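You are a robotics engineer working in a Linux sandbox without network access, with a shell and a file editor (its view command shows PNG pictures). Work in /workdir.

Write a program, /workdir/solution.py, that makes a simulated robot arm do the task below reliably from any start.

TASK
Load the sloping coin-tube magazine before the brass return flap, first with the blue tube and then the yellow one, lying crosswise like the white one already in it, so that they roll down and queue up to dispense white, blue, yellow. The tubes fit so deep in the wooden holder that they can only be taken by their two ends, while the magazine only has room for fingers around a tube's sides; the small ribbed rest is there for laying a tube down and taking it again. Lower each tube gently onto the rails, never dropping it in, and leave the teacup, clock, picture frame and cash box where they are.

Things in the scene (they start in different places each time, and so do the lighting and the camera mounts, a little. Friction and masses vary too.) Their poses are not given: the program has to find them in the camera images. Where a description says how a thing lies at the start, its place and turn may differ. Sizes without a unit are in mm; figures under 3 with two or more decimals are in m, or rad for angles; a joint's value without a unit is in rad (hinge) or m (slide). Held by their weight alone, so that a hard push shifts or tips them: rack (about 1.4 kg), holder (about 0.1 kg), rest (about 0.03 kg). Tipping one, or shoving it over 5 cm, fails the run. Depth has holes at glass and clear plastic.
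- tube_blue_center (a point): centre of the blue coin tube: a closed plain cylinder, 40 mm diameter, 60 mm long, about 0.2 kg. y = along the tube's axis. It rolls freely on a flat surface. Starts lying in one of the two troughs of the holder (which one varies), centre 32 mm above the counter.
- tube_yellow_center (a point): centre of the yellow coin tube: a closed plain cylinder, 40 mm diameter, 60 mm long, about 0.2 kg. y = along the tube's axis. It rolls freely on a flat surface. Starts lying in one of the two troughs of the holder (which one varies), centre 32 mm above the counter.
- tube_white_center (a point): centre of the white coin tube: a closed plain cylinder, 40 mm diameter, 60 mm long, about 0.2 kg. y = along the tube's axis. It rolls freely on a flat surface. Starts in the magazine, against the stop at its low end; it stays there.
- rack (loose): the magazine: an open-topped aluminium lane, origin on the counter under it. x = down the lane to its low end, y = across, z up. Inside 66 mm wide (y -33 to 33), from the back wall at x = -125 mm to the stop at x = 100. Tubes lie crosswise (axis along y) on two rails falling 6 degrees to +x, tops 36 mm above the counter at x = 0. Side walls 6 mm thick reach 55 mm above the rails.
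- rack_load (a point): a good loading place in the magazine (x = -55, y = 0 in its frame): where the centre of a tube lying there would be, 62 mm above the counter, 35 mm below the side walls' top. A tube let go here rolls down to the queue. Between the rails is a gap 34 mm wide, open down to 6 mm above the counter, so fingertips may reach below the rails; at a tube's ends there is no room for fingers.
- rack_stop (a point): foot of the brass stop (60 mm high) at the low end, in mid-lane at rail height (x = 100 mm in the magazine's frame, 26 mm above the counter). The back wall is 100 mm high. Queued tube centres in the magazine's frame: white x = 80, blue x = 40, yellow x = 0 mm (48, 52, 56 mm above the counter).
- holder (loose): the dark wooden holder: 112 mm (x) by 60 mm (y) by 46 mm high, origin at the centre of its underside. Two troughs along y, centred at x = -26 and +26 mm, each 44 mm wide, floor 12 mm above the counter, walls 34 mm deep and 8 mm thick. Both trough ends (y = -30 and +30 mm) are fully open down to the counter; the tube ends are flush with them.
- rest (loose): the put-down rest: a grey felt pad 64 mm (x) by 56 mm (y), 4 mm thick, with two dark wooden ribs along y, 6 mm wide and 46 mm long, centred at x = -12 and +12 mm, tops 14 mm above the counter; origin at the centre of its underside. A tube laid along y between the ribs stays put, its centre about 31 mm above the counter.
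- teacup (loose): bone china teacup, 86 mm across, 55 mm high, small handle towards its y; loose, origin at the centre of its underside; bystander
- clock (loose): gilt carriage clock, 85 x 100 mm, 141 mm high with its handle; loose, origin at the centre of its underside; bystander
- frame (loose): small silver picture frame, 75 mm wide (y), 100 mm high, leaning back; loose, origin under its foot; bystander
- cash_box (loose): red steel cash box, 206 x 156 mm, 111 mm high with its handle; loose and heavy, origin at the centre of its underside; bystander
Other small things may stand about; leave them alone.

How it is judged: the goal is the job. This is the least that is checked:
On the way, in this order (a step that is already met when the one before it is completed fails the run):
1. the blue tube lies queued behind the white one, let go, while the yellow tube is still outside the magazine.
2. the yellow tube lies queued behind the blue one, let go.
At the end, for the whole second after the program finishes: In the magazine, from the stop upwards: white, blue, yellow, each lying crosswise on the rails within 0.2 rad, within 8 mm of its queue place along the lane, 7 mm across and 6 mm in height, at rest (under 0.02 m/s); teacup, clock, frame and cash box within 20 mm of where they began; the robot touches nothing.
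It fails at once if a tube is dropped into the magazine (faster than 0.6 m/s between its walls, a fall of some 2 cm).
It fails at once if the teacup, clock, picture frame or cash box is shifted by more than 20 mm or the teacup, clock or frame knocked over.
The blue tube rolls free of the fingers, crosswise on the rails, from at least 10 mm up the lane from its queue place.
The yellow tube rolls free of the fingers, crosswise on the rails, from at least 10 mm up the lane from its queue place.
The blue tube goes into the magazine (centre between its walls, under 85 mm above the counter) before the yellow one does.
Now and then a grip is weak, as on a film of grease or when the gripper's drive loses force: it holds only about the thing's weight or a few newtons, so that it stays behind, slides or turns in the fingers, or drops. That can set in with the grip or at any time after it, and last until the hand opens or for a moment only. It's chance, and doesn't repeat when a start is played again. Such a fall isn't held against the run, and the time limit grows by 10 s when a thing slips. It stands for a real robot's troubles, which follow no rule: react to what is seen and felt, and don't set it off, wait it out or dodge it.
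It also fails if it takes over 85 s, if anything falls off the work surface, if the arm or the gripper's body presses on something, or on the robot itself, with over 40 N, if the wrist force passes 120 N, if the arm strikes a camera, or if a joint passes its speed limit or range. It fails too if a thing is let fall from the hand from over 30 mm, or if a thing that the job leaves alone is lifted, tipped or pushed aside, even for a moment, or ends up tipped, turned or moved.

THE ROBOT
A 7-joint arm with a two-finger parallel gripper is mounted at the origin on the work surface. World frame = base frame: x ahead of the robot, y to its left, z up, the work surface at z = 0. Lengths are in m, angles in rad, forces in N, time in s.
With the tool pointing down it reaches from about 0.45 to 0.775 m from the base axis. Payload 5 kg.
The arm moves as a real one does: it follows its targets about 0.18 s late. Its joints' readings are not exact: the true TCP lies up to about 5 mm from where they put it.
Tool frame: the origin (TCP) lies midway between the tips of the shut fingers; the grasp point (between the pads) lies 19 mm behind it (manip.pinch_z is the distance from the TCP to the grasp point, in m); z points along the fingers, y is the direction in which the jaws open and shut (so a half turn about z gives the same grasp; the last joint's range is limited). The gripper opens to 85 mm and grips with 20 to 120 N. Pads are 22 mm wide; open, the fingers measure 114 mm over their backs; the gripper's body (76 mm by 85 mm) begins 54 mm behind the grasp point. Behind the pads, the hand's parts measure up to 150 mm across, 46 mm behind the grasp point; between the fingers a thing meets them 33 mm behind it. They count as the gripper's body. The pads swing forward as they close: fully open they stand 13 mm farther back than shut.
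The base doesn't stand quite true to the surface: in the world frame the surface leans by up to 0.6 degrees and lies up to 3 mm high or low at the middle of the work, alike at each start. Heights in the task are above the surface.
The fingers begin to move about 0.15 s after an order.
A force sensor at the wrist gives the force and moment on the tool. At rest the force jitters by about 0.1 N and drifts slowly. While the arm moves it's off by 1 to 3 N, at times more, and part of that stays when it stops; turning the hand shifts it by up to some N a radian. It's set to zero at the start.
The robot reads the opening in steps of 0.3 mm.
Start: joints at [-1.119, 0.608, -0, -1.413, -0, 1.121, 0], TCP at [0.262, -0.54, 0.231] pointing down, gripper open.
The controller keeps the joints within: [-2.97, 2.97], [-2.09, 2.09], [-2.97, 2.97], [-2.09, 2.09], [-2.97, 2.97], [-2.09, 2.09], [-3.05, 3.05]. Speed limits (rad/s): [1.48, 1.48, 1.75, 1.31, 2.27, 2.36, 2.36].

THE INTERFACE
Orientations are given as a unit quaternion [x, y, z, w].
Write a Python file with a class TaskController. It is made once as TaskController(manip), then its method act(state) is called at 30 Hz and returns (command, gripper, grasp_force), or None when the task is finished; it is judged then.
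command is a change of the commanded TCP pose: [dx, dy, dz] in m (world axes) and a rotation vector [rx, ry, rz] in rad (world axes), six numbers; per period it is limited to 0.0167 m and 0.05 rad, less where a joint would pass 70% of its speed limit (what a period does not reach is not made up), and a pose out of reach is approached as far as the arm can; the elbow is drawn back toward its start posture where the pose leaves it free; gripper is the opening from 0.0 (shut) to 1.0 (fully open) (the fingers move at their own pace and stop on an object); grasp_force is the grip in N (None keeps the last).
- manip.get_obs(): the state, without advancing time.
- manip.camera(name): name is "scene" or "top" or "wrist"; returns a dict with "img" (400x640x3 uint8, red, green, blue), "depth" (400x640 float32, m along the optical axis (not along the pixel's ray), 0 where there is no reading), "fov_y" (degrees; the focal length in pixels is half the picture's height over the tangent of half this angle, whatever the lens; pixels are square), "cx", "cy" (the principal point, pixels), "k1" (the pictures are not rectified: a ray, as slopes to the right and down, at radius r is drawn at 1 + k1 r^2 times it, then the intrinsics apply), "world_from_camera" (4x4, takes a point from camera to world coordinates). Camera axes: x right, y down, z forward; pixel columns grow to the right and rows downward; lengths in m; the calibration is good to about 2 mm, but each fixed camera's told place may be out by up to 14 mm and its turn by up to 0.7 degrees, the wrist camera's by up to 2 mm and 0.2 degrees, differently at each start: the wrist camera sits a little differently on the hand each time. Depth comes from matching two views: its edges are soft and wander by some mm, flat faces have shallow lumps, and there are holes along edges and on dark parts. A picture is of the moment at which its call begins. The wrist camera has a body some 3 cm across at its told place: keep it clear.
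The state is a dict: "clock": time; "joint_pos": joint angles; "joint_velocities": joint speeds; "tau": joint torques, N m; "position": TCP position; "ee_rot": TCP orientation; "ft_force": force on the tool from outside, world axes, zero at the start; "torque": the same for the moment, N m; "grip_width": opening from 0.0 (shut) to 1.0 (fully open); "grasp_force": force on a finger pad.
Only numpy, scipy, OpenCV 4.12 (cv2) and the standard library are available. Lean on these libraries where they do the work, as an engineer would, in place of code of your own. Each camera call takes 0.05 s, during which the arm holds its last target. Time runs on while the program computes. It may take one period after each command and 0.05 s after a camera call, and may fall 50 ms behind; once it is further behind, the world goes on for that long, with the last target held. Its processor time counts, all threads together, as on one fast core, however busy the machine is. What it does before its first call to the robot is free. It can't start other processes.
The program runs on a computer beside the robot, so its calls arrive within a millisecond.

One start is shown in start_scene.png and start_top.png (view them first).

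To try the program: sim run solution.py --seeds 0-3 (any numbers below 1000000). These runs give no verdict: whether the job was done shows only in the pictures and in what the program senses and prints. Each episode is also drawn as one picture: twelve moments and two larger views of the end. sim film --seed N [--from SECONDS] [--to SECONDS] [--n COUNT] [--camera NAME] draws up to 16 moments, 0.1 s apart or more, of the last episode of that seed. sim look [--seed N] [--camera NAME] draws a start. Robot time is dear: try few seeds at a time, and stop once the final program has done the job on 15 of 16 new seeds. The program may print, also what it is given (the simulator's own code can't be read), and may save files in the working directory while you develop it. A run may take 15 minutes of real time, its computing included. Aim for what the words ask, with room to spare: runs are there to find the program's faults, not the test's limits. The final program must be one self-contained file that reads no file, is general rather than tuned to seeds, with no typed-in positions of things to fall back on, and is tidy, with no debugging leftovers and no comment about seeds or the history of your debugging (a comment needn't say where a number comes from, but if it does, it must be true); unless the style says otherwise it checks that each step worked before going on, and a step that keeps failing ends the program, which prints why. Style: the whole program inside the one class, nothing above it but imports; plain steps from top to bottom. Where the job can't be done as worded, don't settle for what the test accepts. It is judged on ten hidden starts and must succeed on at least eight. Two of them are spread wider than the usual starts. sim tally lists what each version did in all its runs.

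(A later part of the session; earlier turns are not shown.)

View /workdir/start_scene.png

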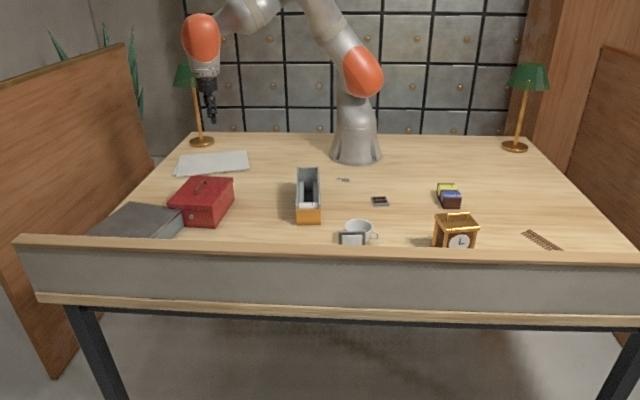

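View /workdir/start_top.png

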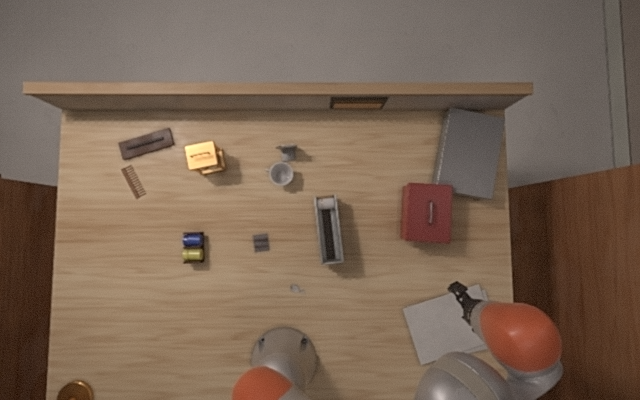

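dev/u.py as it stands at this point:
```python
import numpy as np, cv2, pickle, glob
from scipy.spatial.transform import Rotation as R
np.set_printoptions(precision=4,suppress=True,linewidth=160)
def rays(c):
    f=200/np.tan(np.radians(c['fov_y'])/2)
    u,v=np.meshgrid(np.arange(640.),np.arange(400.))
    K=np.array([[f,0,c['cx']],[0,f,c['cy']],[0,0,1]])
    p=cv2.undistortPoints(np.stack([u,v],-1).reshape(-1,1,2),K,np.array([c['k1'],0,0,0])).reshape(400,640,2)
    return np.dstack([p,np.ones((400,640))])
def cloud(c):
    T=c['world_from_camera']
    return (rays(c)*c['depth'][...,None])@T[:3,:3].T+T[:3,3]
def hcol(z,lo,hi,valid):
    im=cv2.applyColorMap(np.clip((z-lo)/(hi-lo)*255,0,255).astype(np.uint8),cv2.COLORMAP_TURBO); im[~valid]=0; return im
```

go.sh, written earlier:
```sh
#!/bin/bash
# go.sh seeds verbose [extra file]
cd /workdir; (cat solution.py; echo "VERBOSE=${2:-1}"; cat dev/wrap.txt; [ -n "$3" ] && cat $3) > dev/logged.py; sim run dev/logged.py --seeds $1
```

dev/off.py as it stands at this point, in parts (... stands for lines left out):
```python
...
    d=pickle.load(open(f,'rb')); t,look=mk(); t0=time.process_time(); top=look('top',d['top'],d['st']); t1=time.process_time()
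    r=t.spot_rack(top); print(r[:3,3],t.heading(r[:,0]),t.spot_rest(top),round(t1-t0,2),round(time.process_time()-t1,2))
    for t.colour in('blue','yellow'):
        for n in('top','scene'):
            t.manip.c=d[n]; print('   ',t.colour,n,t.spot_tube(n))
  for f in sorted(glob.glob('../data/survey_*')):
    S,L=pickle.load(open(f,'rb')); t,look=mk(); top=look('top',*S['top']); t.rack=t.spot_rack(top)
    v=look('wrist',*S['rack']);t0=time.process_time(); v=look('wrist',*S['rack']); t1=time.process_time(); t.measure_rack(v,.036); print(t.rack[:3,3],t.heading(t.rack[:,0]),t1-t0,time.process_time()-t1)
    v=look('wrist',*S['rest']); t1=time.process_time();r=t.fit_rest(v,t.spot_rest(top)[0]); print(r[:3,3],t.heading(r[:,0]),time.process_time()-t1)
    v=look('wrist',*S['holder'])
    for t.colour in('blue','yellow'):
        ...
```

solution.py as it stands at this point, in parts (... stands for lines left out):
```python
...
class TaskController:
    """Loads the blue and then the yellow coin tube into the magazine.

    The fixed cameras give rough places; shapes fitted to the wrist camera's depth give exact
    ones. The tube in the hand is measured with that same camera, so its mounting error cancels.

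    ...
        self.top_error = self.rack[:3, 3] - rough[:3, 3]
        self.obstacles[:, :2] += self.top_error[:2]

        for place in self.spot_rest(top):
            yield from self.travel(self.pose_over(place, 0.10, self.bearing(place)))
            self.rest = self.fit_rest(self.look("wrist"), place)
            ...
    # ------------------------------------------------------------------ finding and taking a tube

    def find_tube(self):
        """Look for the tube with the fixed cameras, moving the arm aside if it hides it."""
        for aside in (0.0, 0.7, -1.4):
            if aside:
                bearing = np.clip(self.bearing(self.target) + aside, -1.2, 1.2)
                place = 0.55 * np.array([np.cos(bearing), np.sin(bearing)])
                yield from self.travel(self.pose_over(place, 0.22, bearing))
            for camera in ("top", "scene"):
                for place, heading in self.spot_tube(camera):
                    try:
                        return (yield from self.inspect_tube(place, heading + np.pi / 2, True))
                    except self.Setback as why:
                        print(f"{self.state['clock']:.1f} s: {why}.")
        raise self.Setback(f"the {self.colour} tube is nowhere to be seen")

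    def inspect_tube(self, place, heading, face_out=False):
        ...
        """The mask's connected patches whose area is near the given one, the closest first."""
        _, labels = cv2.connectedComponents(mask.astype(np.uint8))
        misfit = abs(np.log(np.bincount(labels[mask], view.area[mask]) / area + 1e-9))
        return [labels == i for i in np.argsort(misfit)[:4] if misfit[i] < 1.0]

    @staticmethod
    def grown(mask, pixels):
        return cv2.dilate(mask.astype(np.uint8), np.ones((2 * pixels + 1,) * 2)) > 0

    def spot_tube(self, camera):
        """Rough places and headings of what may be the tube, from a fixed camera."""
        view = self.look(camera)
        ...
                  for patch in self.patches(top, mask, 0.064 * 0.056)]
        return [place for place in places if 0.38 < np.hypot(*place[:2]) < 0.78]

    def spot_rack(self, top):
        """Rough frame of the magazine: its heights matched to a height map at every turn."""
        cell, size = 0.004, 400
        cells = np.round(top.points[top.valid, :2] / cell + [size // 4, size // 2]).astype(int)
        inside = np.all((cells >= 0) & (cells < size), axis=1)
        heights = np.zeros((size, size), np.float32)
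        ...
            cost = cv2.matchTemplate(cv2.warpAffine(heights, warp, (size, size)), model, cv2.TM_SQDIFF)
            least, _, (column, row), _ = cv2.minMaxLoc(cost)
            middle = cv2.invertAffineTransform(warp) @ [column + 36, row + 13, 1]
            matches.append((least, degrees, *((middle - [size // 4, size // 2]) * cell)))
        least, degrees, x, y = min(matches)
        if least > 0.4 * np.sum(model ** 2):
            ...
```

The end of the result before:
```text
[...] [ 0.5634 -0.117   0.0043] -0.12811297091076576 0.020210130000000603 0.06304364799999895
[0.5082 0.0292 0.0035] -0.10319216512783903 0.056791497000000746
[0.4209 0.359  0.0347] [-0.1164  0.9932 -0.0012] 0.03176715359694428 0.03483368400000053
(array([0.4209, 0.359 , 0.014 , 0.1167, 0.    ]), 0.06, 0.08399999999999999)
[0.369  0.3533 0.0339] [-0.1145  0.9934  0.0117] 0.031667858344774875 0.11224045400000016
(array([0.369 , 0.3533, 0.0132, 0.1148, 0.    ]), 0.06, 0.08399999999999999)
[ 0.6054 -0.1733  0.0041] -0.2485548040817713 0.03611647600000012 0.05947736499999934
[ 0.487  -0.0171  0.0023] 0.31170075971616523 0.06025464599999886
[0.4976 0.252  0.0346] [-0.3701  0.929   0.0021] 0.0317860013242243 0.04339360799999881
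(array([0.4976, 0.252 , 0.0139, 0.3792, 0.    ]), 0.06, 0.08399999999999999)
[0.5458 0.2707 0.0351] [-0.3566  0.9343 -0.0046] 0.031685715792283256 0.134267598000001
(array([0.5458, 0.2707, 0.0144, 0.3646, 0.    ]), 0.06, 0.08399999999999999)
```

```bash
cd /workdir; cat > dev/ed.py <<'E'
def sub(a,b,f='/workdir/solution.py'):
    s=open(f).read(); assert s.count(a)==1,(s.count(a),a); open(f,'w').write(s.replace(a,b))
def between(a,z,b,f='/workdir/solution.py'):
    s=open(f).read(); assert s.count(a)==1,(s.count(a),a); i=s.index(a); j=s.index(z,i+1); open(f,'w').write(s[:i]+b+s[j:])
E
cd dev; python3 - <<'E'
from ed import *
between('    def spot_tube(self, camera):','    def spot_rack','''    def spot(self, top, mask, length, width):
        """Rough places and headings of the patches of about a size, the best match first."""
        found = []
        for patch in self.patches(top, mask, length * width):
            points = top.points[patch]
            variances, directions = np.linalg.eigh(np.cov(points[:, :2].T))
            misfit = abs(np.log(np.sqrt(12 * abs(variances)) / [width, length] + 1e-9)).max()
            place = points.mean(axis=0) + self.top_error
            if misfit < 0.6 and place[0] > 0:
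                found.append((misfit, place, self.heading(directions[:, 1])))
        return [match[1:] for match in sorted(found, key=lambda match: match[0])]

    def spot_tube(self, top):
        beside_tall_things = self.grown(top.valid & (top.height > 0.112), 3)
        return self.spot(top, self.tube_pixels(top) & ~beside_tall_things, self.LENGTH, 0.036)

    def spot_rest(self, top):
        grey = top.valid & (top.tint > 0.10)
        return self.spot(top, grey & ~self.grown(top.valid & (top.height > 0.028), 3), 0.064, 0.056)

''')
sub('np.argsort(misfit)[:4]','np.argsort(misfit)[:8]')
sub('for place in self.spot_rest(top):','for place, _ in self.spot_rest(top):')
between('            for camera in ("top", "scene"):','        raise self.Setback(f"the {self.colour} tube is nowhere','''            for place, heading in self.spot_tube(self.look("top")):
                try:
                    return (yield from self.inspect_tube(place, heading + np.pi / 2, True))
                except self.Setback as why:
                    print(f"{self.state['clock']:.1f} s: {why}.")
''')
sub('with the fixed cameras, moving','with the top camera, moving')
sub('The fixed cameras give rough','The top camera gives rough')
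sub('cell, size = 0.004, 400','cell, size = 0.004, 360')
sub('/ cell + [size // 4, size // 2]','/ cell + [size // 6, size // 2]')
sub('middle - [size // 4, size // 2]','middle - [size // 6, size // 2]')
sub("""        for n in('top','scene'):
            t.manip.c=d[n]; print('   ',t.colour,n,t.spot_tube(n))""","        print('   ',t.colour,t.spot_tube(top))",'off.py')
sub("t.spot_rest(top)[0])","t.spot_rest(top)[0][0])",'off.py')
E
OMP_NUM_THREADS=1 python3 off.py | head -18; ./go.sh 4 2
```

```text
[ 0.5657 -0.2455  0.0111] 0.08728943793979753 [(array([ 0.5184, -0.1047,  0.0143]), np.float64(-3.0230744103868465)), (array([ 0.7913, -0.0474,  0.0141]), np.float64(1.3803602847504242))] 0.11 0.94
    blue [(array([0.5042, 0.2328, 0.0522]), np.float64(1.336856254844572))]
    yellow [(array([0.5571, 0.2217, 0.0489]), np.float64(1.3454992974638114))]
[ 0.5559 -0.273   0.0086] -0.261832676373505 [(array([0.495 , 0.1499, 0.0134]), np.float64(-2.8803263546779525)), (array([ 0.8318, -0.0093,  0.0165]), np.float64(1.4277370826252083))] 0.11 0.9
    blue [(array([0.4649, 0.3772, 0.0554]), np.float64(1.8316648606243586))]
    yellow [(array([0.4132, 0.3609, 0.0496]), np.float64(2.0123980057292665))]
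[ 0.6033 -0.1202 -0.0026] 0.26176864765543123 [(array([ 0.4449, -0.0263,  0.0029]), np.float64(3.118409762535844)), (array([ 0.7833, -0.0307,  0.0031]), np.float64(1.4105280748977214))] 0.09 0.88
    blue [(array([0.4637, 0.3274, 0.0459]), np.float64(1.6810589628770587))]
    yellow [(array([0.5175, 0.3327, 0.0433]), np.float64(1.614261601834369))]
[ 0.6169 -0.1692  0.0083] -0.2618067302637765 [(array([0.4673, 0.0944, 0.0136]), np.float64(-3.0370868033080343)), (array([ 0.8274, -0.0781,  0.0131]), np.float64(1.6221547117818227))] 0.07 0.93
    blue [(array([0.5297, 0.3453, 0.0522]), np.float64(1.2502410490611127))]
    yellow [(array([0.479 , 0.3616, 0.0498]), np.float64(1.3610593458693454))]
[ 0.5965 -0.1679 -0.0054] -0.261802933972446 [(array([ 0.4786, -0.0104,  0.0005]), np.float64(-2.8782431287299155)), (array([ 0.7954, -0.0239, -0.0007]), np.float64(1.4350173583255659))] 0.13 0.95
    blue [(array([0.4902, 0.253 , 0.0406]), np.float64(1.869763603826131))]
    yellow [(array([0.5415, 0.2718, 0.0352]), np.float64(1.8576399370835712))]
[ 0.5611 -0.1158 -0.0078] -0.17453617705353838 [(array([ 0.5068,  0.0334, -0.0027]), np.float64(3.048676918748895)), (array([ 0.7792, -0.078 , -0.0016]), np.float64(1.7808128907758216))] 0.08 0.92
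    blue [(array([0.4225, 0.3571, 0.0346]), np.float64(1.5762608990126112))]
    yellow [(array([0.3689, 0.3532, 0.0329]), np.float64(1.8108381554060429))]
seed 4: ran (54.8 s, 0.2 s of it while the program computed)
  peaks (forces smoothed over 0.04 s; joint_speed as a share of its limit): {'wrist_N': 23.73, 'joint_speed': 0.58}
  printed:
    /workdir/data/run_216192339
        2.2 rack_distance (array([ 0.6053, -0.1732,  0.0041]), np.float64(-0.247)) 0.98
        4.6 rest_distance (array([ 0.4865, -0.0164,  0.0024]), np.float64(0.312)) 1.0
        6.0 cyl 5122 [0.4973 0.252  0.0345] [-0.3608  0.9326 -0.0084] 0.9403973509933775
        6.2 cyl 5141 [0.4973 0.2522 0.0346] [-0.3645  0.9312 -0.0029] 0.9306930693069307
        6.2 grasp [0.4973 0.2522 0.0346] [-0.3645  0.9312 -0.0029] 0.0318 [0.4973 0.2522 0.0139 0.3731 0.    ] 0.06 0.08399999999999999
        9.2 cyl 14785 [0.4982 0.2514 0.0721] [-0.3726  0.928  -0.0035] 0.9370860927152318
        9.2 held [  0.4776   1.0092 -20.3837] [-0.0088 -1.      0.0034] w 59.1 F 65
        9.2 cyl 14809 [0.4982 0.2515 0.0729] [-0.3742  0.9273 -0.0005] 0.9735973597359736
        9.2 held [  0.5413   0.9182 -21.252 ] [-0.0105 -0.9999  0.0005] w 59.1 F 65
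       12.0 rest_distance (array([ 0.4869, -0.0163,  0.0023]), np.float64(0.313)) 1.0
       12.0 cyl 14886 [ 0.4575 -0.0254  0.0746] [-0.3076  0.9515  0.0021] 0.9539473684210527
       12.0 held [  0.6385   1.1246 -20.4517] [-0.0114 -0.9999 -0.0019] w 59.1 F 65
       14.1 felt True above end 3.8 [-0.2187  0.5689 15.7788]
       14.2 cyl 15402 [ 0.4868 -0.0163  0.0335] [-0.3032  0.9529 -0.0059] 0.9503311258278145
       14.2 held [  0.6088   1.2802 -20.4352] [-0.0063 -1.      0.0058] w 59.1 F 66
       17.2 cyl 4887 [ 0.4859 -0.0158  0.0335] [ 0.2967 -0.955   0.0037] 0.9607843137254902
       17.4 cyl 4882 [ 0.486  -0.0158  0.0334] [ 0.2895 -0.9572  0.0016] 0.9673202614379085
       17.4 grasp [ 0.486  -0.0158  0.0334] [ 0.2895 -0.9572  0.0016] 0.0313 [ 0.486  -0.0158  0.0127 -1.277   0.    ] 0.04 0.064
       20.4 cyl 11465 [ 0.4859 -0.0183  0.071 ] [ 0.2865 -0.9581  0.0046] 0.9701986754966887
       20.4 held [  2.3284   0.8925 -20.4884] [ 1.      0.0032 -0.0047] w 38.2 F 60
       22.2 rack_distance (array([ 0.6054, -0.1729,  0.0039]), np.float64(-0.248)) 0.98
       22.2 cyl 13123 [ 0.5564 -0.1563  0.1448] [-0.2314 -0.9728 -0.0046] 0.9379084967320261
       22.2 held [ -1.3606   1.1035 -20.5716] [ 1.     -0.0067 -0.    ] w 38.2 F 60
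       25.6 felt True above end 3.6 [-2.3707  0.3149 19.0878]
       25.7 cyl 9691 [ 0.5563 -0.1608  0.0644] [-0.2419 -0.9703  0.001 ] 0.8976897689768977
       25.7 held [ -1.2301   1.2073 -20.6238] [ 0.9999 -0.0104 -0.001 ] w 38.2 F 62
       28.1 cyl 6740 [ 0.6452 -0.18    0.0567] [-0.2384 -0.9708 -0.0272] 0.7752442996742671
       28.3 cyl 6795 [ 0.6451 -0.1801  0.0566] [-0.2271 -0.9736 -0.0229] 0.8187702265372169
       28.3 rack_distance (array([ 0.6058, -0.174 ,  0.0043]), np.float64(-0.248)) 0.86
       28.3 queued True [ 0.231   3.7649 -0.1294] [ 0.0185 -0.9996 -0.0216]
       31.0 cyl 5739 [0.5454 0.2701 0.0355] [-0.3555  0.9347 -0.0001] 0.834983498349835
       31.1 cyl 5767 [0.5455 0.2703 0.0355] [-0.3562  0.9344  0.0007] 0.8256578947368421
       31.1 grasp [0.5455 0.2703 0.0355] [-0.3562  0.9344  0.0007] 0.0319 [0.5455 0.2703 0.0148 0.3642 0.    ] 0.06 0.08399999999999999
       34.2 cyl 16872 [0.5468 0.2695 0.0729] [-0.3563  0.9344 -0.004 ] 0.9304635761589404
       34.2 held [  0.8289   1.2384 -20.2768] [-0.0001 -1.      0.004 ] w 59.1 F 65
       34.2 cyl 16984 [0.5468 0.2693 0.0737] [-0.3547  0.9349 -0.0076] 0.9177631578947368
       34.2 held [  0.7716   1.3778 -21.0918] [ 0.0015 -1.      0.0075] w 59.1 F 65
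       37.1 rest_distance (array([ 0.4863, -0.0166,  0.0023]), np.float64(0.302)) 1.0
       37.1 cyl 16642 [ 0.458  -0.0252  0.0747] [-0.3185  0.9479  0.0038] 0.9537953795379538
       37.1 held [  0.8612   1.0903 -20.293 ] [-0.0094 -0.9999 -0.0036] w 59.1 F 65
       39.3 felt True above end 3.6 [-4.1971  0.7931 24.4687]
       39.4 cyl 16837 [ 0.4861 -0.0168  0.0334] [-0.2871  0.9579 -0.0067] 0.9036544850498339
       39.4 held [  0.889    1.4442 -20.3374] [ 0.0018 -1.      0.0067] w 59.1 F 67
       42.4 cyl 5851 [ 0.4843 -0.0148  0.0334] [ 0.2904 -0.9569 -0.003 ] 0.9415584415584416
       42.6 cyl 5805 [ 0.4845 -0.0149  0.0333] [ 0.2848 -0.9586  0.0031] 0.954248366013072
       42.6 grasp [ 0.4845 -0.0149  0.0333] [ 0.2848 -0.9586  0.0031] 0.0312 [ 0.4845 -0.0149  0.0126 -1.2819  0.    ] 0.04 0.064
       45.5 cyl 18067 [ 0.4835 -0.0152  0.0711] [ 0.2897 -0.9571  0.0011] 0.8973509933774835
       45.5 held [ -0.0237   1.0968 -20.7058] [ 1.     -0.005  -0.0011] w 38.2 F 60
       47.4 rack_distance (array([ 0.606 , -0.1729,  0.004 ]), np.float64(-0.247)) 0.83
       47.4 cyl 17804 [ 0.5561 -0.1607  0.1449] [-0.2472 -0.969   0.0041] 0.8841059602649006
       47.4 held [  0.0321   1.2264 -20.6603] [ 1.      0.     -0.0052] w 38.2 F 60
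       50.8 felt True above end 3.6 [-1.6141  0.0339 16.9157]
       50.9 cyl 11208 [ 0.5571 -0.1608  0.0644] [-0.2446 -0.9696  0.0029] 0.8943894389438944
       50.9 held [  0.0918   1.113  -20.6789] [ 1.     -0.0003 -0.0081] w 38.2 F 61
       53.2 cyl 6883 [ 0.6067 -0.1703  0.06  ] [-0.2387 -0.971  -0.0154] 0.853035143769968
       53.4 cyl 6906 [ 0.6068 -0.1703  0.0599] [-0.2455 -0.9693 -0.0133] 0.8571428571428571
       53.4 rack_distance (array([ 0.6061, -0.1736,  0.0042]), np.float64(-0.248)) 0.78
       53.4 queued True [ 0.5223  3.466  -0.4606] [-0.0003 -0.9999 -0.0116]
    Done: the tubes are queued white, blue, yellow.
seed 4 drawn, picture: /workdir/pics/film_9_4.png
1 run
```

View /workdir/pics/film_9_4.png

```bash
cd /workdir/dev; cat > v6.py <<'E'
from off import *
S,L=pickle.load(open(sys.argv[1],'rb'))
ims=[]
t,look=mk()
for i,(n,c,st,w) in enumerate(S):
    if n!='wrist':continue
    v=look(n,c,st); t.colour='blue' if st['clock']<29 else 'yellow'
    im=c['img'][...,::-1].copy(); m=t.tube_pixels(v).astype(np.uint8)
    im[cv2.morphologyEx(m,cv2.MORPH_GRADIENT,np.ones((2,2)))>0]=(0,255,0)
    cv2.putText(im,'%d %.1f %s'%(i,st['clock'],w[-1] if w else ''),(5,20),0,.7,(255,255,255),2); ims.append((i,im))
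pick=[int(a) for a in sys.argv[2].split(',')]
ims=[im for i,im in ims if i in pick]
while len(ims)%3: ims.append(ims[0]*0)
cv2.imwrite('../m.png',np.vstack([np.hstack(ims[i:i+3]) for i in range(0,len(ims),3)]))
print([(i,round(s[2]['clock'],1)) for i,s in enumerate(S)])
E
python3 v6.py ../data/run_216192339 7,9,13,14,15,16,19,23,27,28,29,30
cat > v7.py <<'E'
from u import *
import sys
S,L=pickle.load(open(sys.argv[1],'rb'))
for st,t,o,w in L:
    if float(sys.argv[2])<=st['clock']<=float(sys.argv[3]): print('%.2f'%st['clock'],(st['position']*1000).round(1),(t[:3]*1000).round(1),st['ft_force'].round(1),'%.1f %.0f'%(st['grip_width']*85,st['grasp_force']),w[-2:])
E
python3 v7.py ../data/run_216192339 22.6 27.2
```

View /workdir/m.png

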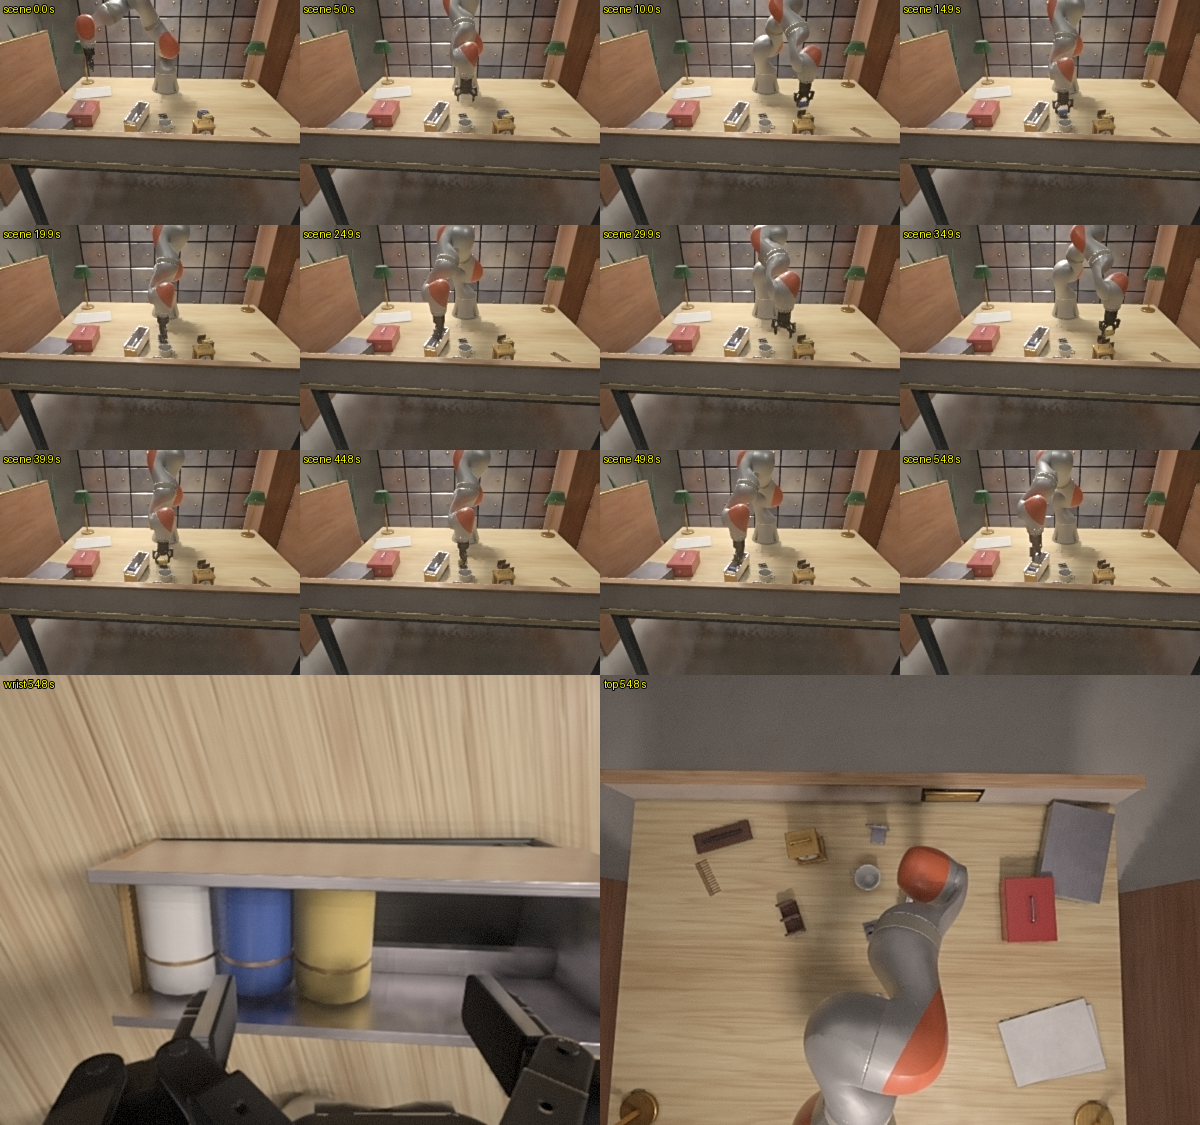

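```text
[(0, 0.0), (1, 0.0), (2, 2.2), (3, 4.6), (4, 4.6), (5, 6.0), (6, 6.2), (7, 9.2), (8, 9.2), (9, 12.0), (10, 14.2), (11, 17.2), (12, 17.4), (13, 20.4), (14, 22.2), (15, 25.7), (16, 28.1), (17, 28.3), (18, 28.3), (19, 31.0), (20, 31.1), (21, 34.2), (22, 34.2), (23, 37.1), (24, 39.4), (25, 42.4), (26, 42.6), (27, 45.5), (28, 47.4), (29, 50.9), (30, 53.2), (31, 53.4)]
22.62 [ 556.9 -161.4  112. ] [ 556.9 -162.2  108.2] [-0.6  2.8 -2.7] 38.2 60 ['set_down', 'settle']
22.66 [ 556.9 -161.6  110.8] [ 556.9 -162.2  108.2] [-0.6  2.8 -3.3] 38.2 60 ['set_down', 'settle']
22.69 [ 556.8 -161.8  110. ] [ 556.9 -162.2  108.2] [-0.3  2.4 -3.1] 38.2 60 ['set_down', 'settle']
22.73 [ 556.8 -161.9  109.4] [ 556.9 -162.2  108.2] [-0.6  2.7 -2.3] 38.2 60 ['set_down', 'settle']
22.76 [ 556.8 -162.   109. ] [ 556.9 -162.2  108.2] [-1.1  2.7 -2.2] 38.2 60 ['set_down', 'settle']
22.79 [ 556.8 -162.   108.7] [ 556.9 -162.2  108.2] [-0.8  2.9 -2.3] 38.2 60 ['set_down', 'settle']
22.82 [ 556.8 -162.1  108.5] [ 556.9 -162.2  107. ] [-0.9  2.7 -2.5] 38.2 60 ['feel_down', 'feel_down']
22.86 [ 556.8 -162.1  108.4] [ 556.9 -162.2  105.8] [-0.7  2.6 -2.5] 38.2 60 ['feel_down', 'feel_down']
22.89 [ 556.8 -162.1  108.2] [ 556.9 -162.2  104.7] [-0.4  2.4 -1.9] 38.2 60 ['feel_down', 'feel_down']
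22.93 [ 556.8 -162.2  108. ] [ 556.9 -162.2  103.5] [-0.4  2.4 -2.1] 38.2 60 ['feel_down', 'feel_down']
22.96 [ 556.9 -162.2  107.5] [ 556.9 -162.2  102.3] [-0.1  2.6 -2.1] 38.2 60 ['feel_down', 'feel_down']
22.99 [ 556.9 -162.2  106.9] [ 556.9 -162.2  101.2] [-0.6  2.8 -1.9] 38.2 60 ['feel_down', 'feel_down']
23.02 [ 556.9 -162.2  106.1] [ 556.9 -162.2  100. ] [-0.3  3.2 -1.9] 38.2 60 ['feel_down', 'feel_down']
23.06 [ 556.9 -162.2  105.2] [ 556.9 -162.2   98.8] [-0.7  2.7 -2. ] 38.2 60 ['feel_down', 'feel_down']
23.09 [ 556.9 -162.2  104.2] [ 556.9 -162.2   97.7] [-0.9  2.7 -2.1] 38.2 60 ['feel_down', 'feel_down']
23.12 [ 556.9 -162.2  103.2] [ 556.9 -162.2   96.5] [-0.7  3.2 -2.6] 38.2 60 ['feel_down', 'feel_down']
23.16 [ 556.8 -162.2  102.1] [ 556.9 -162.2   95.3] [-0.6  2.9 -2.3] 38.2 60 ['feel_down', 'feel_down']
23.19 [ 556.8 -162.2  101. ] [ 556.9 -162.2   94.2] [-0.7  3.1 -2.6] 38.2 60 ['feel_down', 'feel_down']
23.23 [ 556.8 -162.2   99.9] [ 556.9 -162.2   93. ] [-0.5  3.2 -1.9] 38.2 60 ['feel_down', 'feel_down']
23.26 [ 556.8 -162.2   98.7] [ 556.9 -162.2   91.8] [-0.6  2.9 -1.8] 38.2 60 ['feel_down', 'feel_down']
23.29 [ 556.8 -162.2   97.6] [ 556.9 -162.2   90.7] [-0.5  3.4 -2.3] 38.2 60 ['feel_down', 'feel_down']
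23.32 [ 556.8 -162.2   96.4] [ 556.9 -162.2   89.5] [-0.6  3.  -2.6] 38.2 60 ['feel_down', 'feel_down']
23.36 [ 556.8 -162.2   95.3] [ 556.9 -162.2   88.3] [-0.3  3.4 -2.2] 38.2 60 ['feel_down', 'feel_down']
23.39 [ 556.8 -162.2   94.1] [ 556.9 -162.2   87.2] [-0.5  2.4 -2.6] 38.2 60 ['feel_down', 'feel_down']
23.43 [ 556.8 -162.2   93. ] [ 556.9 -162.2   86. ] [-0.2  2.8 -2.3] 38.2 60 ['feel_down', 'feel_down']
23.46 [ 556.8 -162.2   91.8] [ 556.9 -162.2   84.8] [-0.6  2.6 -2.3] 38.2 60 ['feel_down', 'feel_down']
23.49 [ 556.8 -162.2   90.6] [ 556.9 -162.2   83.7] [-0.5  2.7 -2.5] 38.2 60 ['feel_down', 'feel_down']
23.52 [ 556.8 -162.2   89.5] [ 556.9 -162.2   82.5] [-0.8  2.7 -2.5] 38.2 60 ['feel_down', 'feel_down']
23.56 [ 556.8 -162.2   88.3] [ 556.9 -162.2   81.3] [-0.4  3.  -2.8] 38.2 60 ['feel_down', 'feel_down']
23.59 [ 556.8 -162.2   87.1] [ 556.9 -162.2   80.2] [-0.7  2.7 -2.6] 38.2 60 ['feel_down', 'feel_down']
23.62 [ 556.8 -162.2   86. ] [ 556.9 -162.2   79. ] [-0.7  2.7 -2.2] 38.2 60 ['feel_down', 'feel_down']
23.66 [ 556.8 -162.2   84.8] [ 556.9 -162.2   77.8] [-1.   2.3 -2.2] 38.2 60 ['feel_down', 'feel_down']
23.69 [ 556.8 -162.2   83.6] [ 556.9 -162.2   76.7] [-0.6  2.4 -2.2] 38.2 60 ['feel_down', 'feel_down']
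23.73 [ 556.8 -162.2   82.5] [ 556.9 -162.2   75.5] [-0.1  2.4 -2. ] 38.2 60 ['feel_down', 'feel_down']
23.76 [ 556.8 -162.2   81.3] [ 556.9 -162.2   74.3] [-0.6  2.5 -2.2] 38.2 60 ['feel_down', 'feel_down']
23.79 [ 556.8 -162.2   80.2] [ 556.9 -162.2   73.2] [-0.3  2.3 -2. ] 38.2 60 ['feel_down', 'feel_down']
23.82 [ 556.8 -162.2   79. ] [ 556.9 -162.2   72. ] [ 0.1  2.5 -1.8] 38.2 60 ['feel_down', 'feel_down']
23.86 [ 556.8 -162.2   77.8] [ 556.9 -162.2   70.8] [-0.2  2.7 -2.4] 38.2 60 ['feel_down', 'feel_down']
23.89 [ 556.8 -162.2   76.6] [ 556.9 -162.2   69.7] [-0.5  2.6 -1.9] 38.2 60 ['feel_down', 'feel_down']
23.93 [ 556.8 -162.2   75.5] [ 556.9 -162.2   68.5] [-0.6  2.1 -2.8] 38.2 60 ['feel_down', 'feel_down']
23.96 [ 556.8 -162.2   74.3] [ 556.9 -162.2   67.3] [-0.5  2.1 -2.7] 38.2 60 ['feel_down', 'feel_down']
23.99 [ 556.8 -162.2   73.2] [ 556.9 -162.2   66.2] [-0.6  2.7 -2.6] 38.2 60 ['feel_down', 'feel_down']
24.02 [ 556.8 -162.2   72. ] [ 556.9 -162.2   65. ] [-0.   3.4 -2.1] 38.2 60 ['feel_down', 'feel_down']
24.06 [ 556.8 -162.2   70.8] [ 556.9 -162.2   63.8] [ 0.2  3.  -1.8] 38.2 60 ['feel_down', 'feel_down']
24.09 [ 556.8 -162.2   69.7] [ 556.9 -162.2   62.7] [-0.   2.8 -1.7] 38.2 60 ['feel_down', 'feel_down']
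24.12 [ 556.8 -162.2   68.5] [ 556.9 -162.2   61.5] [-0.1  3.  -2. ] 38.2 60 ['feel_down', 'feel_down']
24.16 [ 556.8 -162.2   67.3] [ 556.9 -162.2   60.3] [ 0.1  2.8 -2.3] 38.2 60 ['feel_down', 'feel_down']
24.19 [ 556.8 -162.2   66.2] [ 556.9 -162.2   59.2] [ 0.2  3.  -2.3] 38.2 60 ['feel_down', 'feel_down']
24.23 [ 556.8 -162.2   65. ] [ 556.9 -162.2   58. ] [-0.5  3.  -2.3] 38.2 60 ['feel_down', 'feel_down']
24.26 [ 556.8 -162.2   63.8] [ 556.9 -162.2   56.8] [-0.5  3.  -2.9] 38.2 60 ['feel_down', 'feel_down']
24.29 [ 556.8 -162.2   62.7] [ 556.9 -162.2   55.7] [-0.6  2.4 -2.1] 38.2 60 ['feel_down', 'feel_down']
24.32 [ 556.8 -162.2   61.5] [ 556.9 -162.2   54.5] [-0.2  2.9 -2.6] 38.2 60 ['feel_down', 'feel_down']
24.36 [ 556.8 -162.2   60.3] [ 556.9 -162.2   53.3] [-0.3  2.7 -2.9] 38.2 60 ['feel_down', 'feel_down']
24.39 [ 556.8 -162.2   59.2] [ 556.9 -162.2   52.2] [-0.8  2.9 -2.7] 38.2 60 ['feel_down', 'feel_down']
24.43 [ 556.8 -162.2   58. ] [ 556.9 -162.2   51. ] [-0.1  2.7 -2.7] 38.2 60 ['feel_down', 'feel_down']
24.46 [ 556.8 -162.2   56.8] [ 556.9 -162.2   49.8] [-0.1  2.7 -2.7] 38.2 60 ['feel_down', 'feel_down']
24.49 [ 556.8 -162.2   55.7] [ 556.9 -162.2   49.2] [-0.3  3.  -2.9] 38.2 60 ['feel_down', 'feel_down']
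24.52 [ 556.8 -162.2   54.5] [ 556.9 -162.2   49.2] [-0.8  2.7 -2.4] 38.2 60 ['feel_down', 'feel_down']
24.56 [ 556.8 -162.2   53.3] [ 556.9 -162.2   49.2] [-0.7  3.4 -2.8] 38.2 60 ['feel_down', 'feel_down']
24.59 [ 556.8 -162.2   52.3] [ 556.9 -162.2   49.2] [-0.8  3.1 -3.1] 38.2 60 ['feel_down', 'feel_down']
24.62 [ 556.8 -162.2   51.4] [ 556.9 -162.2   49.2] [-0.6  3.2 -3. ] 38.2 60 ['feel_down', 'feel_down']
24.66 [ 556.8 -162.2   50.7] [ 556.9 -162.2   49.2] [-0.6  3.3 -2.7] 38.2 60 ['feel_down', 'feel_down']
24.69 [ 556.8 -162.2   50.2] [ 556.9 -162.2   49.2] [-0.3  3.4 -2.8] 38.2 60 ['feel_down', 'feel_down']
24.73 [ 556.8 -162.2   49.9] [ 556.9 -162.2   48.9] [-0.5  3.1 -2.5] 38.2 60 ['feel_down', 'feel_down']
24.76 [ 556.8 -162.2   49.6] [ 556.9 -162.2   48.6] [-0.1  2.9 -2.3] 38.2 60 ['feel_down', 'feel_down']
24.79 [ 556.8 -162.2   49.4] [ 556.9 -162.2   48.4] [-0.4  2.8 -2. ] 38.2 60 ['feel_down', 'feel_down']
24.82 [ 556.8 -162.2   49.3] [ 556.9 -162.2   48.1] [-0.4  2.7 -2.2] 38.2 60 ['feel_down', 'feel_down']
24.86 [ 556.8 -162.2   49.1] [ 556.9 -162.2   47.8] [-0.7  2.6 -2.1] 38.2 60 ['feel_down', 'feel_down']
24.89 [ 556.8 -162.2   48.9] [ 556.9 -162.2   47.6] [-0.7  2.7 -2.2] 38.2 60 ['feel_down', 'feel_down']
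24.93 [ 556.8 -162.2   48.7] [ 556.9 -162.2   47.3] [-0.7  2.5 -2.3] 38.2 60 ['feel_down', 'feel_down']
24.96 [ 556.8 -162.2   48.5] [ 556.9 -162.2   47. ] [-0.7  2.6 -2.7] 38.2 60 ['feel_down', 'feel_down']
24.99 [ 556.8 -162.2   48.2] [ 556.9 -162.2   46.8] [-0.6  2.4 -2.3] 38.2 60 ['feel_down', 'feel_down']
25.02 [ 556.8 -162.2   48. ] [ 556.9 -162.2   46.5] [-0.5  2.3 -2.6] 38.2 60 ['feel_down', 'feel_down']
25.06 [ 556.8 -162.2   47.7] [ 556.9 -162.2   46.2] [-0.5  2.5 -2.4] 38.2 60 ['feel_down', 'feel_down']
25.09 [ 556.8 -162.2   47.5] [ 556.9 -162.2   46. ] [-0.5  2.5 -2.3] 38.2 60 ['feel_down', 'feel_down']
25.12 [ 556.8 -162.2   47.2] [ 556.9 -162.2   45.7] [-0.3  2.7 -2.2] 38.2 60 ['feel_down', 'feel_down']
25.16 [ 556.8 -162.2   46.9] [ 556.9 -162.2   45.4] [-0.4  2.8 -2.3] 38.2 60 ['feel_down', 'feel_down']
25.19 [ 556.8 -162.2   46.7] [ 556.9 -162.2   45.2] [-0.4  2.9 -2.4] 38.2 60 ['feel_down', 'feel_down']
25.23 [ 556.8 -162.2   46.4] [ 556.9 -162.2   44.9] [-0.3  2.8 -2.4] 38.2 60 ['feel_down', 'feel_down']
25.26 [ 556.8 -162.2   46.2] [ 556.9 -162.2   44.6] [-0.7  2.9 -2.5] 38.2 60 ['feel_down', 'feel_down']
25.29 [ 556.8 -162.2   45.9] [ 556.9 -162.2   44.4] [-0.5  2.9 -2.3] 38.2 60 ['feel_down', 'feel_down']
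25.32 [ 556.8 -162.2   45.6] [ 556.9 -162.2   44.1] [-0.7  2.5 -2.6] 38.2 60 ['feel_down', 'feel_down']
25.36 [ 556.8 -162.2   45.4] [ 556.9 -162.2   43.8] [-0.6  2.7 -2.3] 38.2 60 ['feel_down', 'feel_down']
25.39 [ 556.8 -162.2   45.1] [ 556.9 -162.2   43.6] [-0.8  2.8 -2.4] 38.2 60 ['feel_down', 'feel_down']
25.43 [ 556.8 -162.2   44.8] [ 556.9 -162.2   43.3] [-0.7  2.8 -2.7] 38.2 60 ['feel_down', 'feel_down']
25.46 [ 556.8 -162.2   44.6] [ 556.9 -162.2   43. ] [-0.6  2.7 -2.6] 38.2 60 ['feel_down', 'feel_down']
25.49 [ 556.8 -162.2   44.3] [ 556.9 -162.2   42.8] [-0.8  2.6 -2.4] 38.2 60 ['feel_down', 'feel_down']
25.52 [ 556.8 -162.2   44. ] [ 556.9 -162.2   42.5] [-0.9  1.9  0.8] 38.2 61 ['feel_down', 'feel_down']
25.56 [ 556.9 -162.2   43.9] [ 556.9 -162.2   43.9] [-2.2  2.8 10.7] 38.2 62 ['feel_down', 'halt']
25.59 [ 557.  -162.3   43.8] [ 556.9 -162.2   43.9] [-2.8  3.4 16.6] 38.2 62 ['set_down', 'wait']
25.62 [ 557.1 -162.3   43.7] [ 556.9 -162.2   43.9] [-3.1  3.3 19.3] 38.2 62 ['set_down', 'wait']
25.66 [ 557.1 -162.3   43.8] [ 556.9 -162.2   43.9] [-2.8  3.2 15.3] 38.2 62 ['set_down', 'wait']
25.69 [ 557.1 -162.3   43.8] [ 556.9 -162.2   43.9] [-1.9  3.  11.4] 38.2 62 ['set_opening', 'wait']
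25.77 [ 557.1 -162.3   43.9] [ 556.9 -162.2   43.9] [-0.5  2.7  6. ] 38.2 61 ['set_opening', 'wait']
25.81 [ 557.1 -162.3   43.9] [ 556.9 -162.2   43.9] [-0.2  2.7  4.7] 38.2 61 ['set_opening', 'wait']
25.84 [ 557.1 -162.3   43.9] [ 556.9 -162.2   43.9] [0.  2.5 3.6] 38.2 61 ['set_opening', 'wait']
25.88 [ 557.1 -162.3   44. ] [ 556.9 -162.2   43.9] [0.1 2.6 3.3] 38.2 61 ['set_opening', 'wait']
25.91 [ 557.  -162.3   43.9] [ 556.9 -162.2   43.9] [-0.5  2.8 -1.7] 39.6 2 ['set_opening', 'wait']
25.94 [ 556.9 -162.2   43.9] [ 556.9 -162.2   43.9] [-0.4  2.8  0.2] 44.4 0 ['set_opening', 'wait']
25.98 [ 556.9 -162.2   43.9] [ 556.9 -162.2   43.9] [-0.7  2.8  0.3] 48.8 0 ['set_opening', 'wait']
26.01 [ 556.9 -162.2   43.9] [ 556.9 -162.2   43.9] [-0.7  3.   0.3] 50.2 0 ['set_opening', 'wait']
26.04 [ 556.9 -162.2   43.9] [ 556.9 -162.2   43.9] [-0.6  3.  -1.7] 50.2 2 ['set_opening', 'wait']
26.07 [ 556.9 -162.2   43.9] [ 556.9 -162.2   43.9] [-0.4  2.9  0. ] 50.2 0 ['set_opening', 'wait']
26.11 [ 556.9 -162.2   43.9] [ 556.9 -162.2   44.2] [-0.5  2.9  0.3] 50.2 0 ['rise', 'glide']
26.14 [ 556.9 -162.2   43.9] [ 556.9 -162.2   45. ] [-0.3  3.1  0. ] 50.2 0 ['rise', 'glide']
26.18 [ 556.9 -162.2   43.9] [ 556.9 -162.2   46.3] [ 0.3  2.6 -0. ] 50.2 0 ['rise', 'glide']
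26.21 [ 556.9 -162.2   43.9] [ 556.9 -162.2   48. ] [-0.7  2.9 -0.3] 50.2 0 ['rise', 'glide']
26.24 [ 556.9 -162.2   44.1] [ 556.9 -162.2   50.2] [-0.3  2.9 -0.4] 50.2 0 ['rise', 'glide']
26.27 [ 556.8 -162.2   44.6] [ 556.9 -162.2   52.7] [-0.4  2.9 -1. ] 50.2 0 ['rise', 'glide']
26.31 [ 556.8 -162.2   45.3] [ 556.9 -162.2   55.5] [-0.6  2.6 -1.1] 50.2 0 ['rise', 'glide']
26.34 [ 556.8 -162.2   46.3] [ 556.9 -162.2   58.7] [-1.2  3.  -1.5] 50.2 0 ['rise', 'glide']
26.38 [ 556.8 -162.2   47.7] [ 556.9 -162.2   62. ] [-1.6  3.1 -1.2] 50.2 0 ['rise', 'glide']
26.41 [ 556.8 -162.2   49.5] [ 556.9 -162.2   65.6] [-1.   2.5 -1.3] 50.2 0 ['rise', 'glide']
26.44 [ 556.8 -162.2   51.6] [ 556.9 -162.2   69.3] [-1.   2.6 -0.3] 50.2 0 ['rise', 'glide']
26.48 [ 556.8 -162.2   54. ] [ 556.9 -162.2   73.1] [-1.4  2.8 -0.7] 50.2 0 ['rise', 'glide']
26.51 [ 556.8 -162.2   56.7] [ 556.9 -162.2   76.9] [-1.4  3.  -0. ] 50.2 0 ['rise', 'glide']
26.54 [ 556.9 -162.2   59.6] [ 556.9 -162.2   80.8] [-0.6  2.6 -0.9] 50.2 0 ['rise', 'glide']
26.57 [ 556.9 -162.2   62.8] [ 556.9 -162.2   84.7] [ 0.2  2.2 -0.6] 50.2 0 ['rise', 'glide']
26.61 [ 556.9 -162.2   66.2] [ 556.9 -162.2   88.5] [-0.3  3.1 -0.2] 50.2 0 ['rise', 'glide']
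26.64 [ 556.9 -162.2   69.7] [ 556.9 -162.2   92.2] [-0.2  2.5 -0.2] 50.2 0 ['rise', 'glide']
26.68 [ 556.9 -162.2   73.3] [ 556.9 -162.2   95.7] [ 0.6  3.  -0.2] 50.2 0 ['rise', 'glide']
26.71 [ 556.9 -162.2   77. ] [ 556.9 -162.2   99.1] [0.6 2.7 0.6] 50.2 0 ['rise', 'glide']
26.74 [ 557.  -162.2   80.7] [ 556.9 -162.2  102.2] [ 0.3  2.9 -0.6] 50.2 0 ['rise', 'glide']
26.77 [ 557.  -162.2   84.4] [ 556.9 -162.2  105. ] [ 0.2  2.3 -0.7] 50.2 0 ['rise', 'glide']
26.81 [ 557.  -162.2   88. ] [ 556.9 -162.2  107.6] [-0.2  2.4 -0.4] 50.2 0 ['rise', 'glide']
26.84 [ 557.  -162.2   91.6] [ 556.9 -162.2  109.7] [-0.3  2.6  0. ] 50.2 0 ['rise', 'glide']
26.88 [ 557.  -162.2   94.9] [ 556.9 -162.2  111.5] [-1.1  3.9  0.9] 50.2 0 ['rise', 'glide']
26.91 [ 557.  -162.3   98.1] [ 556.9 -162.2  112.8] [-1.3  3.5  1.3] 50.2 0 ['rise', 'glide']
26.94 [ 557.  -162.3  101.1] [ 556.9 -162.2  113.6] [-0.8  2.7  0.3] 50.2 0 ['rise', 'glide']
26.98 [ 557.  -162.3  103.7] [ 556.9 -162.2  113.9] [-0.5  3.4  1. ] 50.2 0 ['rise', 'glide']
27.01 [ 557.  -162.3  106.1] [ 556.9 -162.2  114.5] [-0.6  3.3  0.6] 50.2 0 ['rise', 'glide']
27.04 [ 557.  -162.3  108.1] [ 556.9 -162.2  115.9] [-0.7  2.9  0.5] 50.2 0 ['rise', 'glide']
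27.07 [ 557.  -162.3  109.7] [ 556.9 -162.2  117.3] [-0.7  3.2  0.6] 50.2 0 ['rise', 'glide']
27.11 [ 557.  -162.3  111.1] [ 556.9 -162.2  117.9] [-1.1  3.1  0. ] 50.2 0 ['rise', 'glide']
27.14 [ 557.  -162.2  112.3] [ 557.7 -162.4  117.9] [-1.3  3.6 -0.4] 50.2 0 ['travel', 'glide']
27.18 [ 556.9 -162.2  113.5] [ 559.9 -163.   117.9] [-0.9  3.6 -0.1] 50.2 0 ['travel', 'glide']
```

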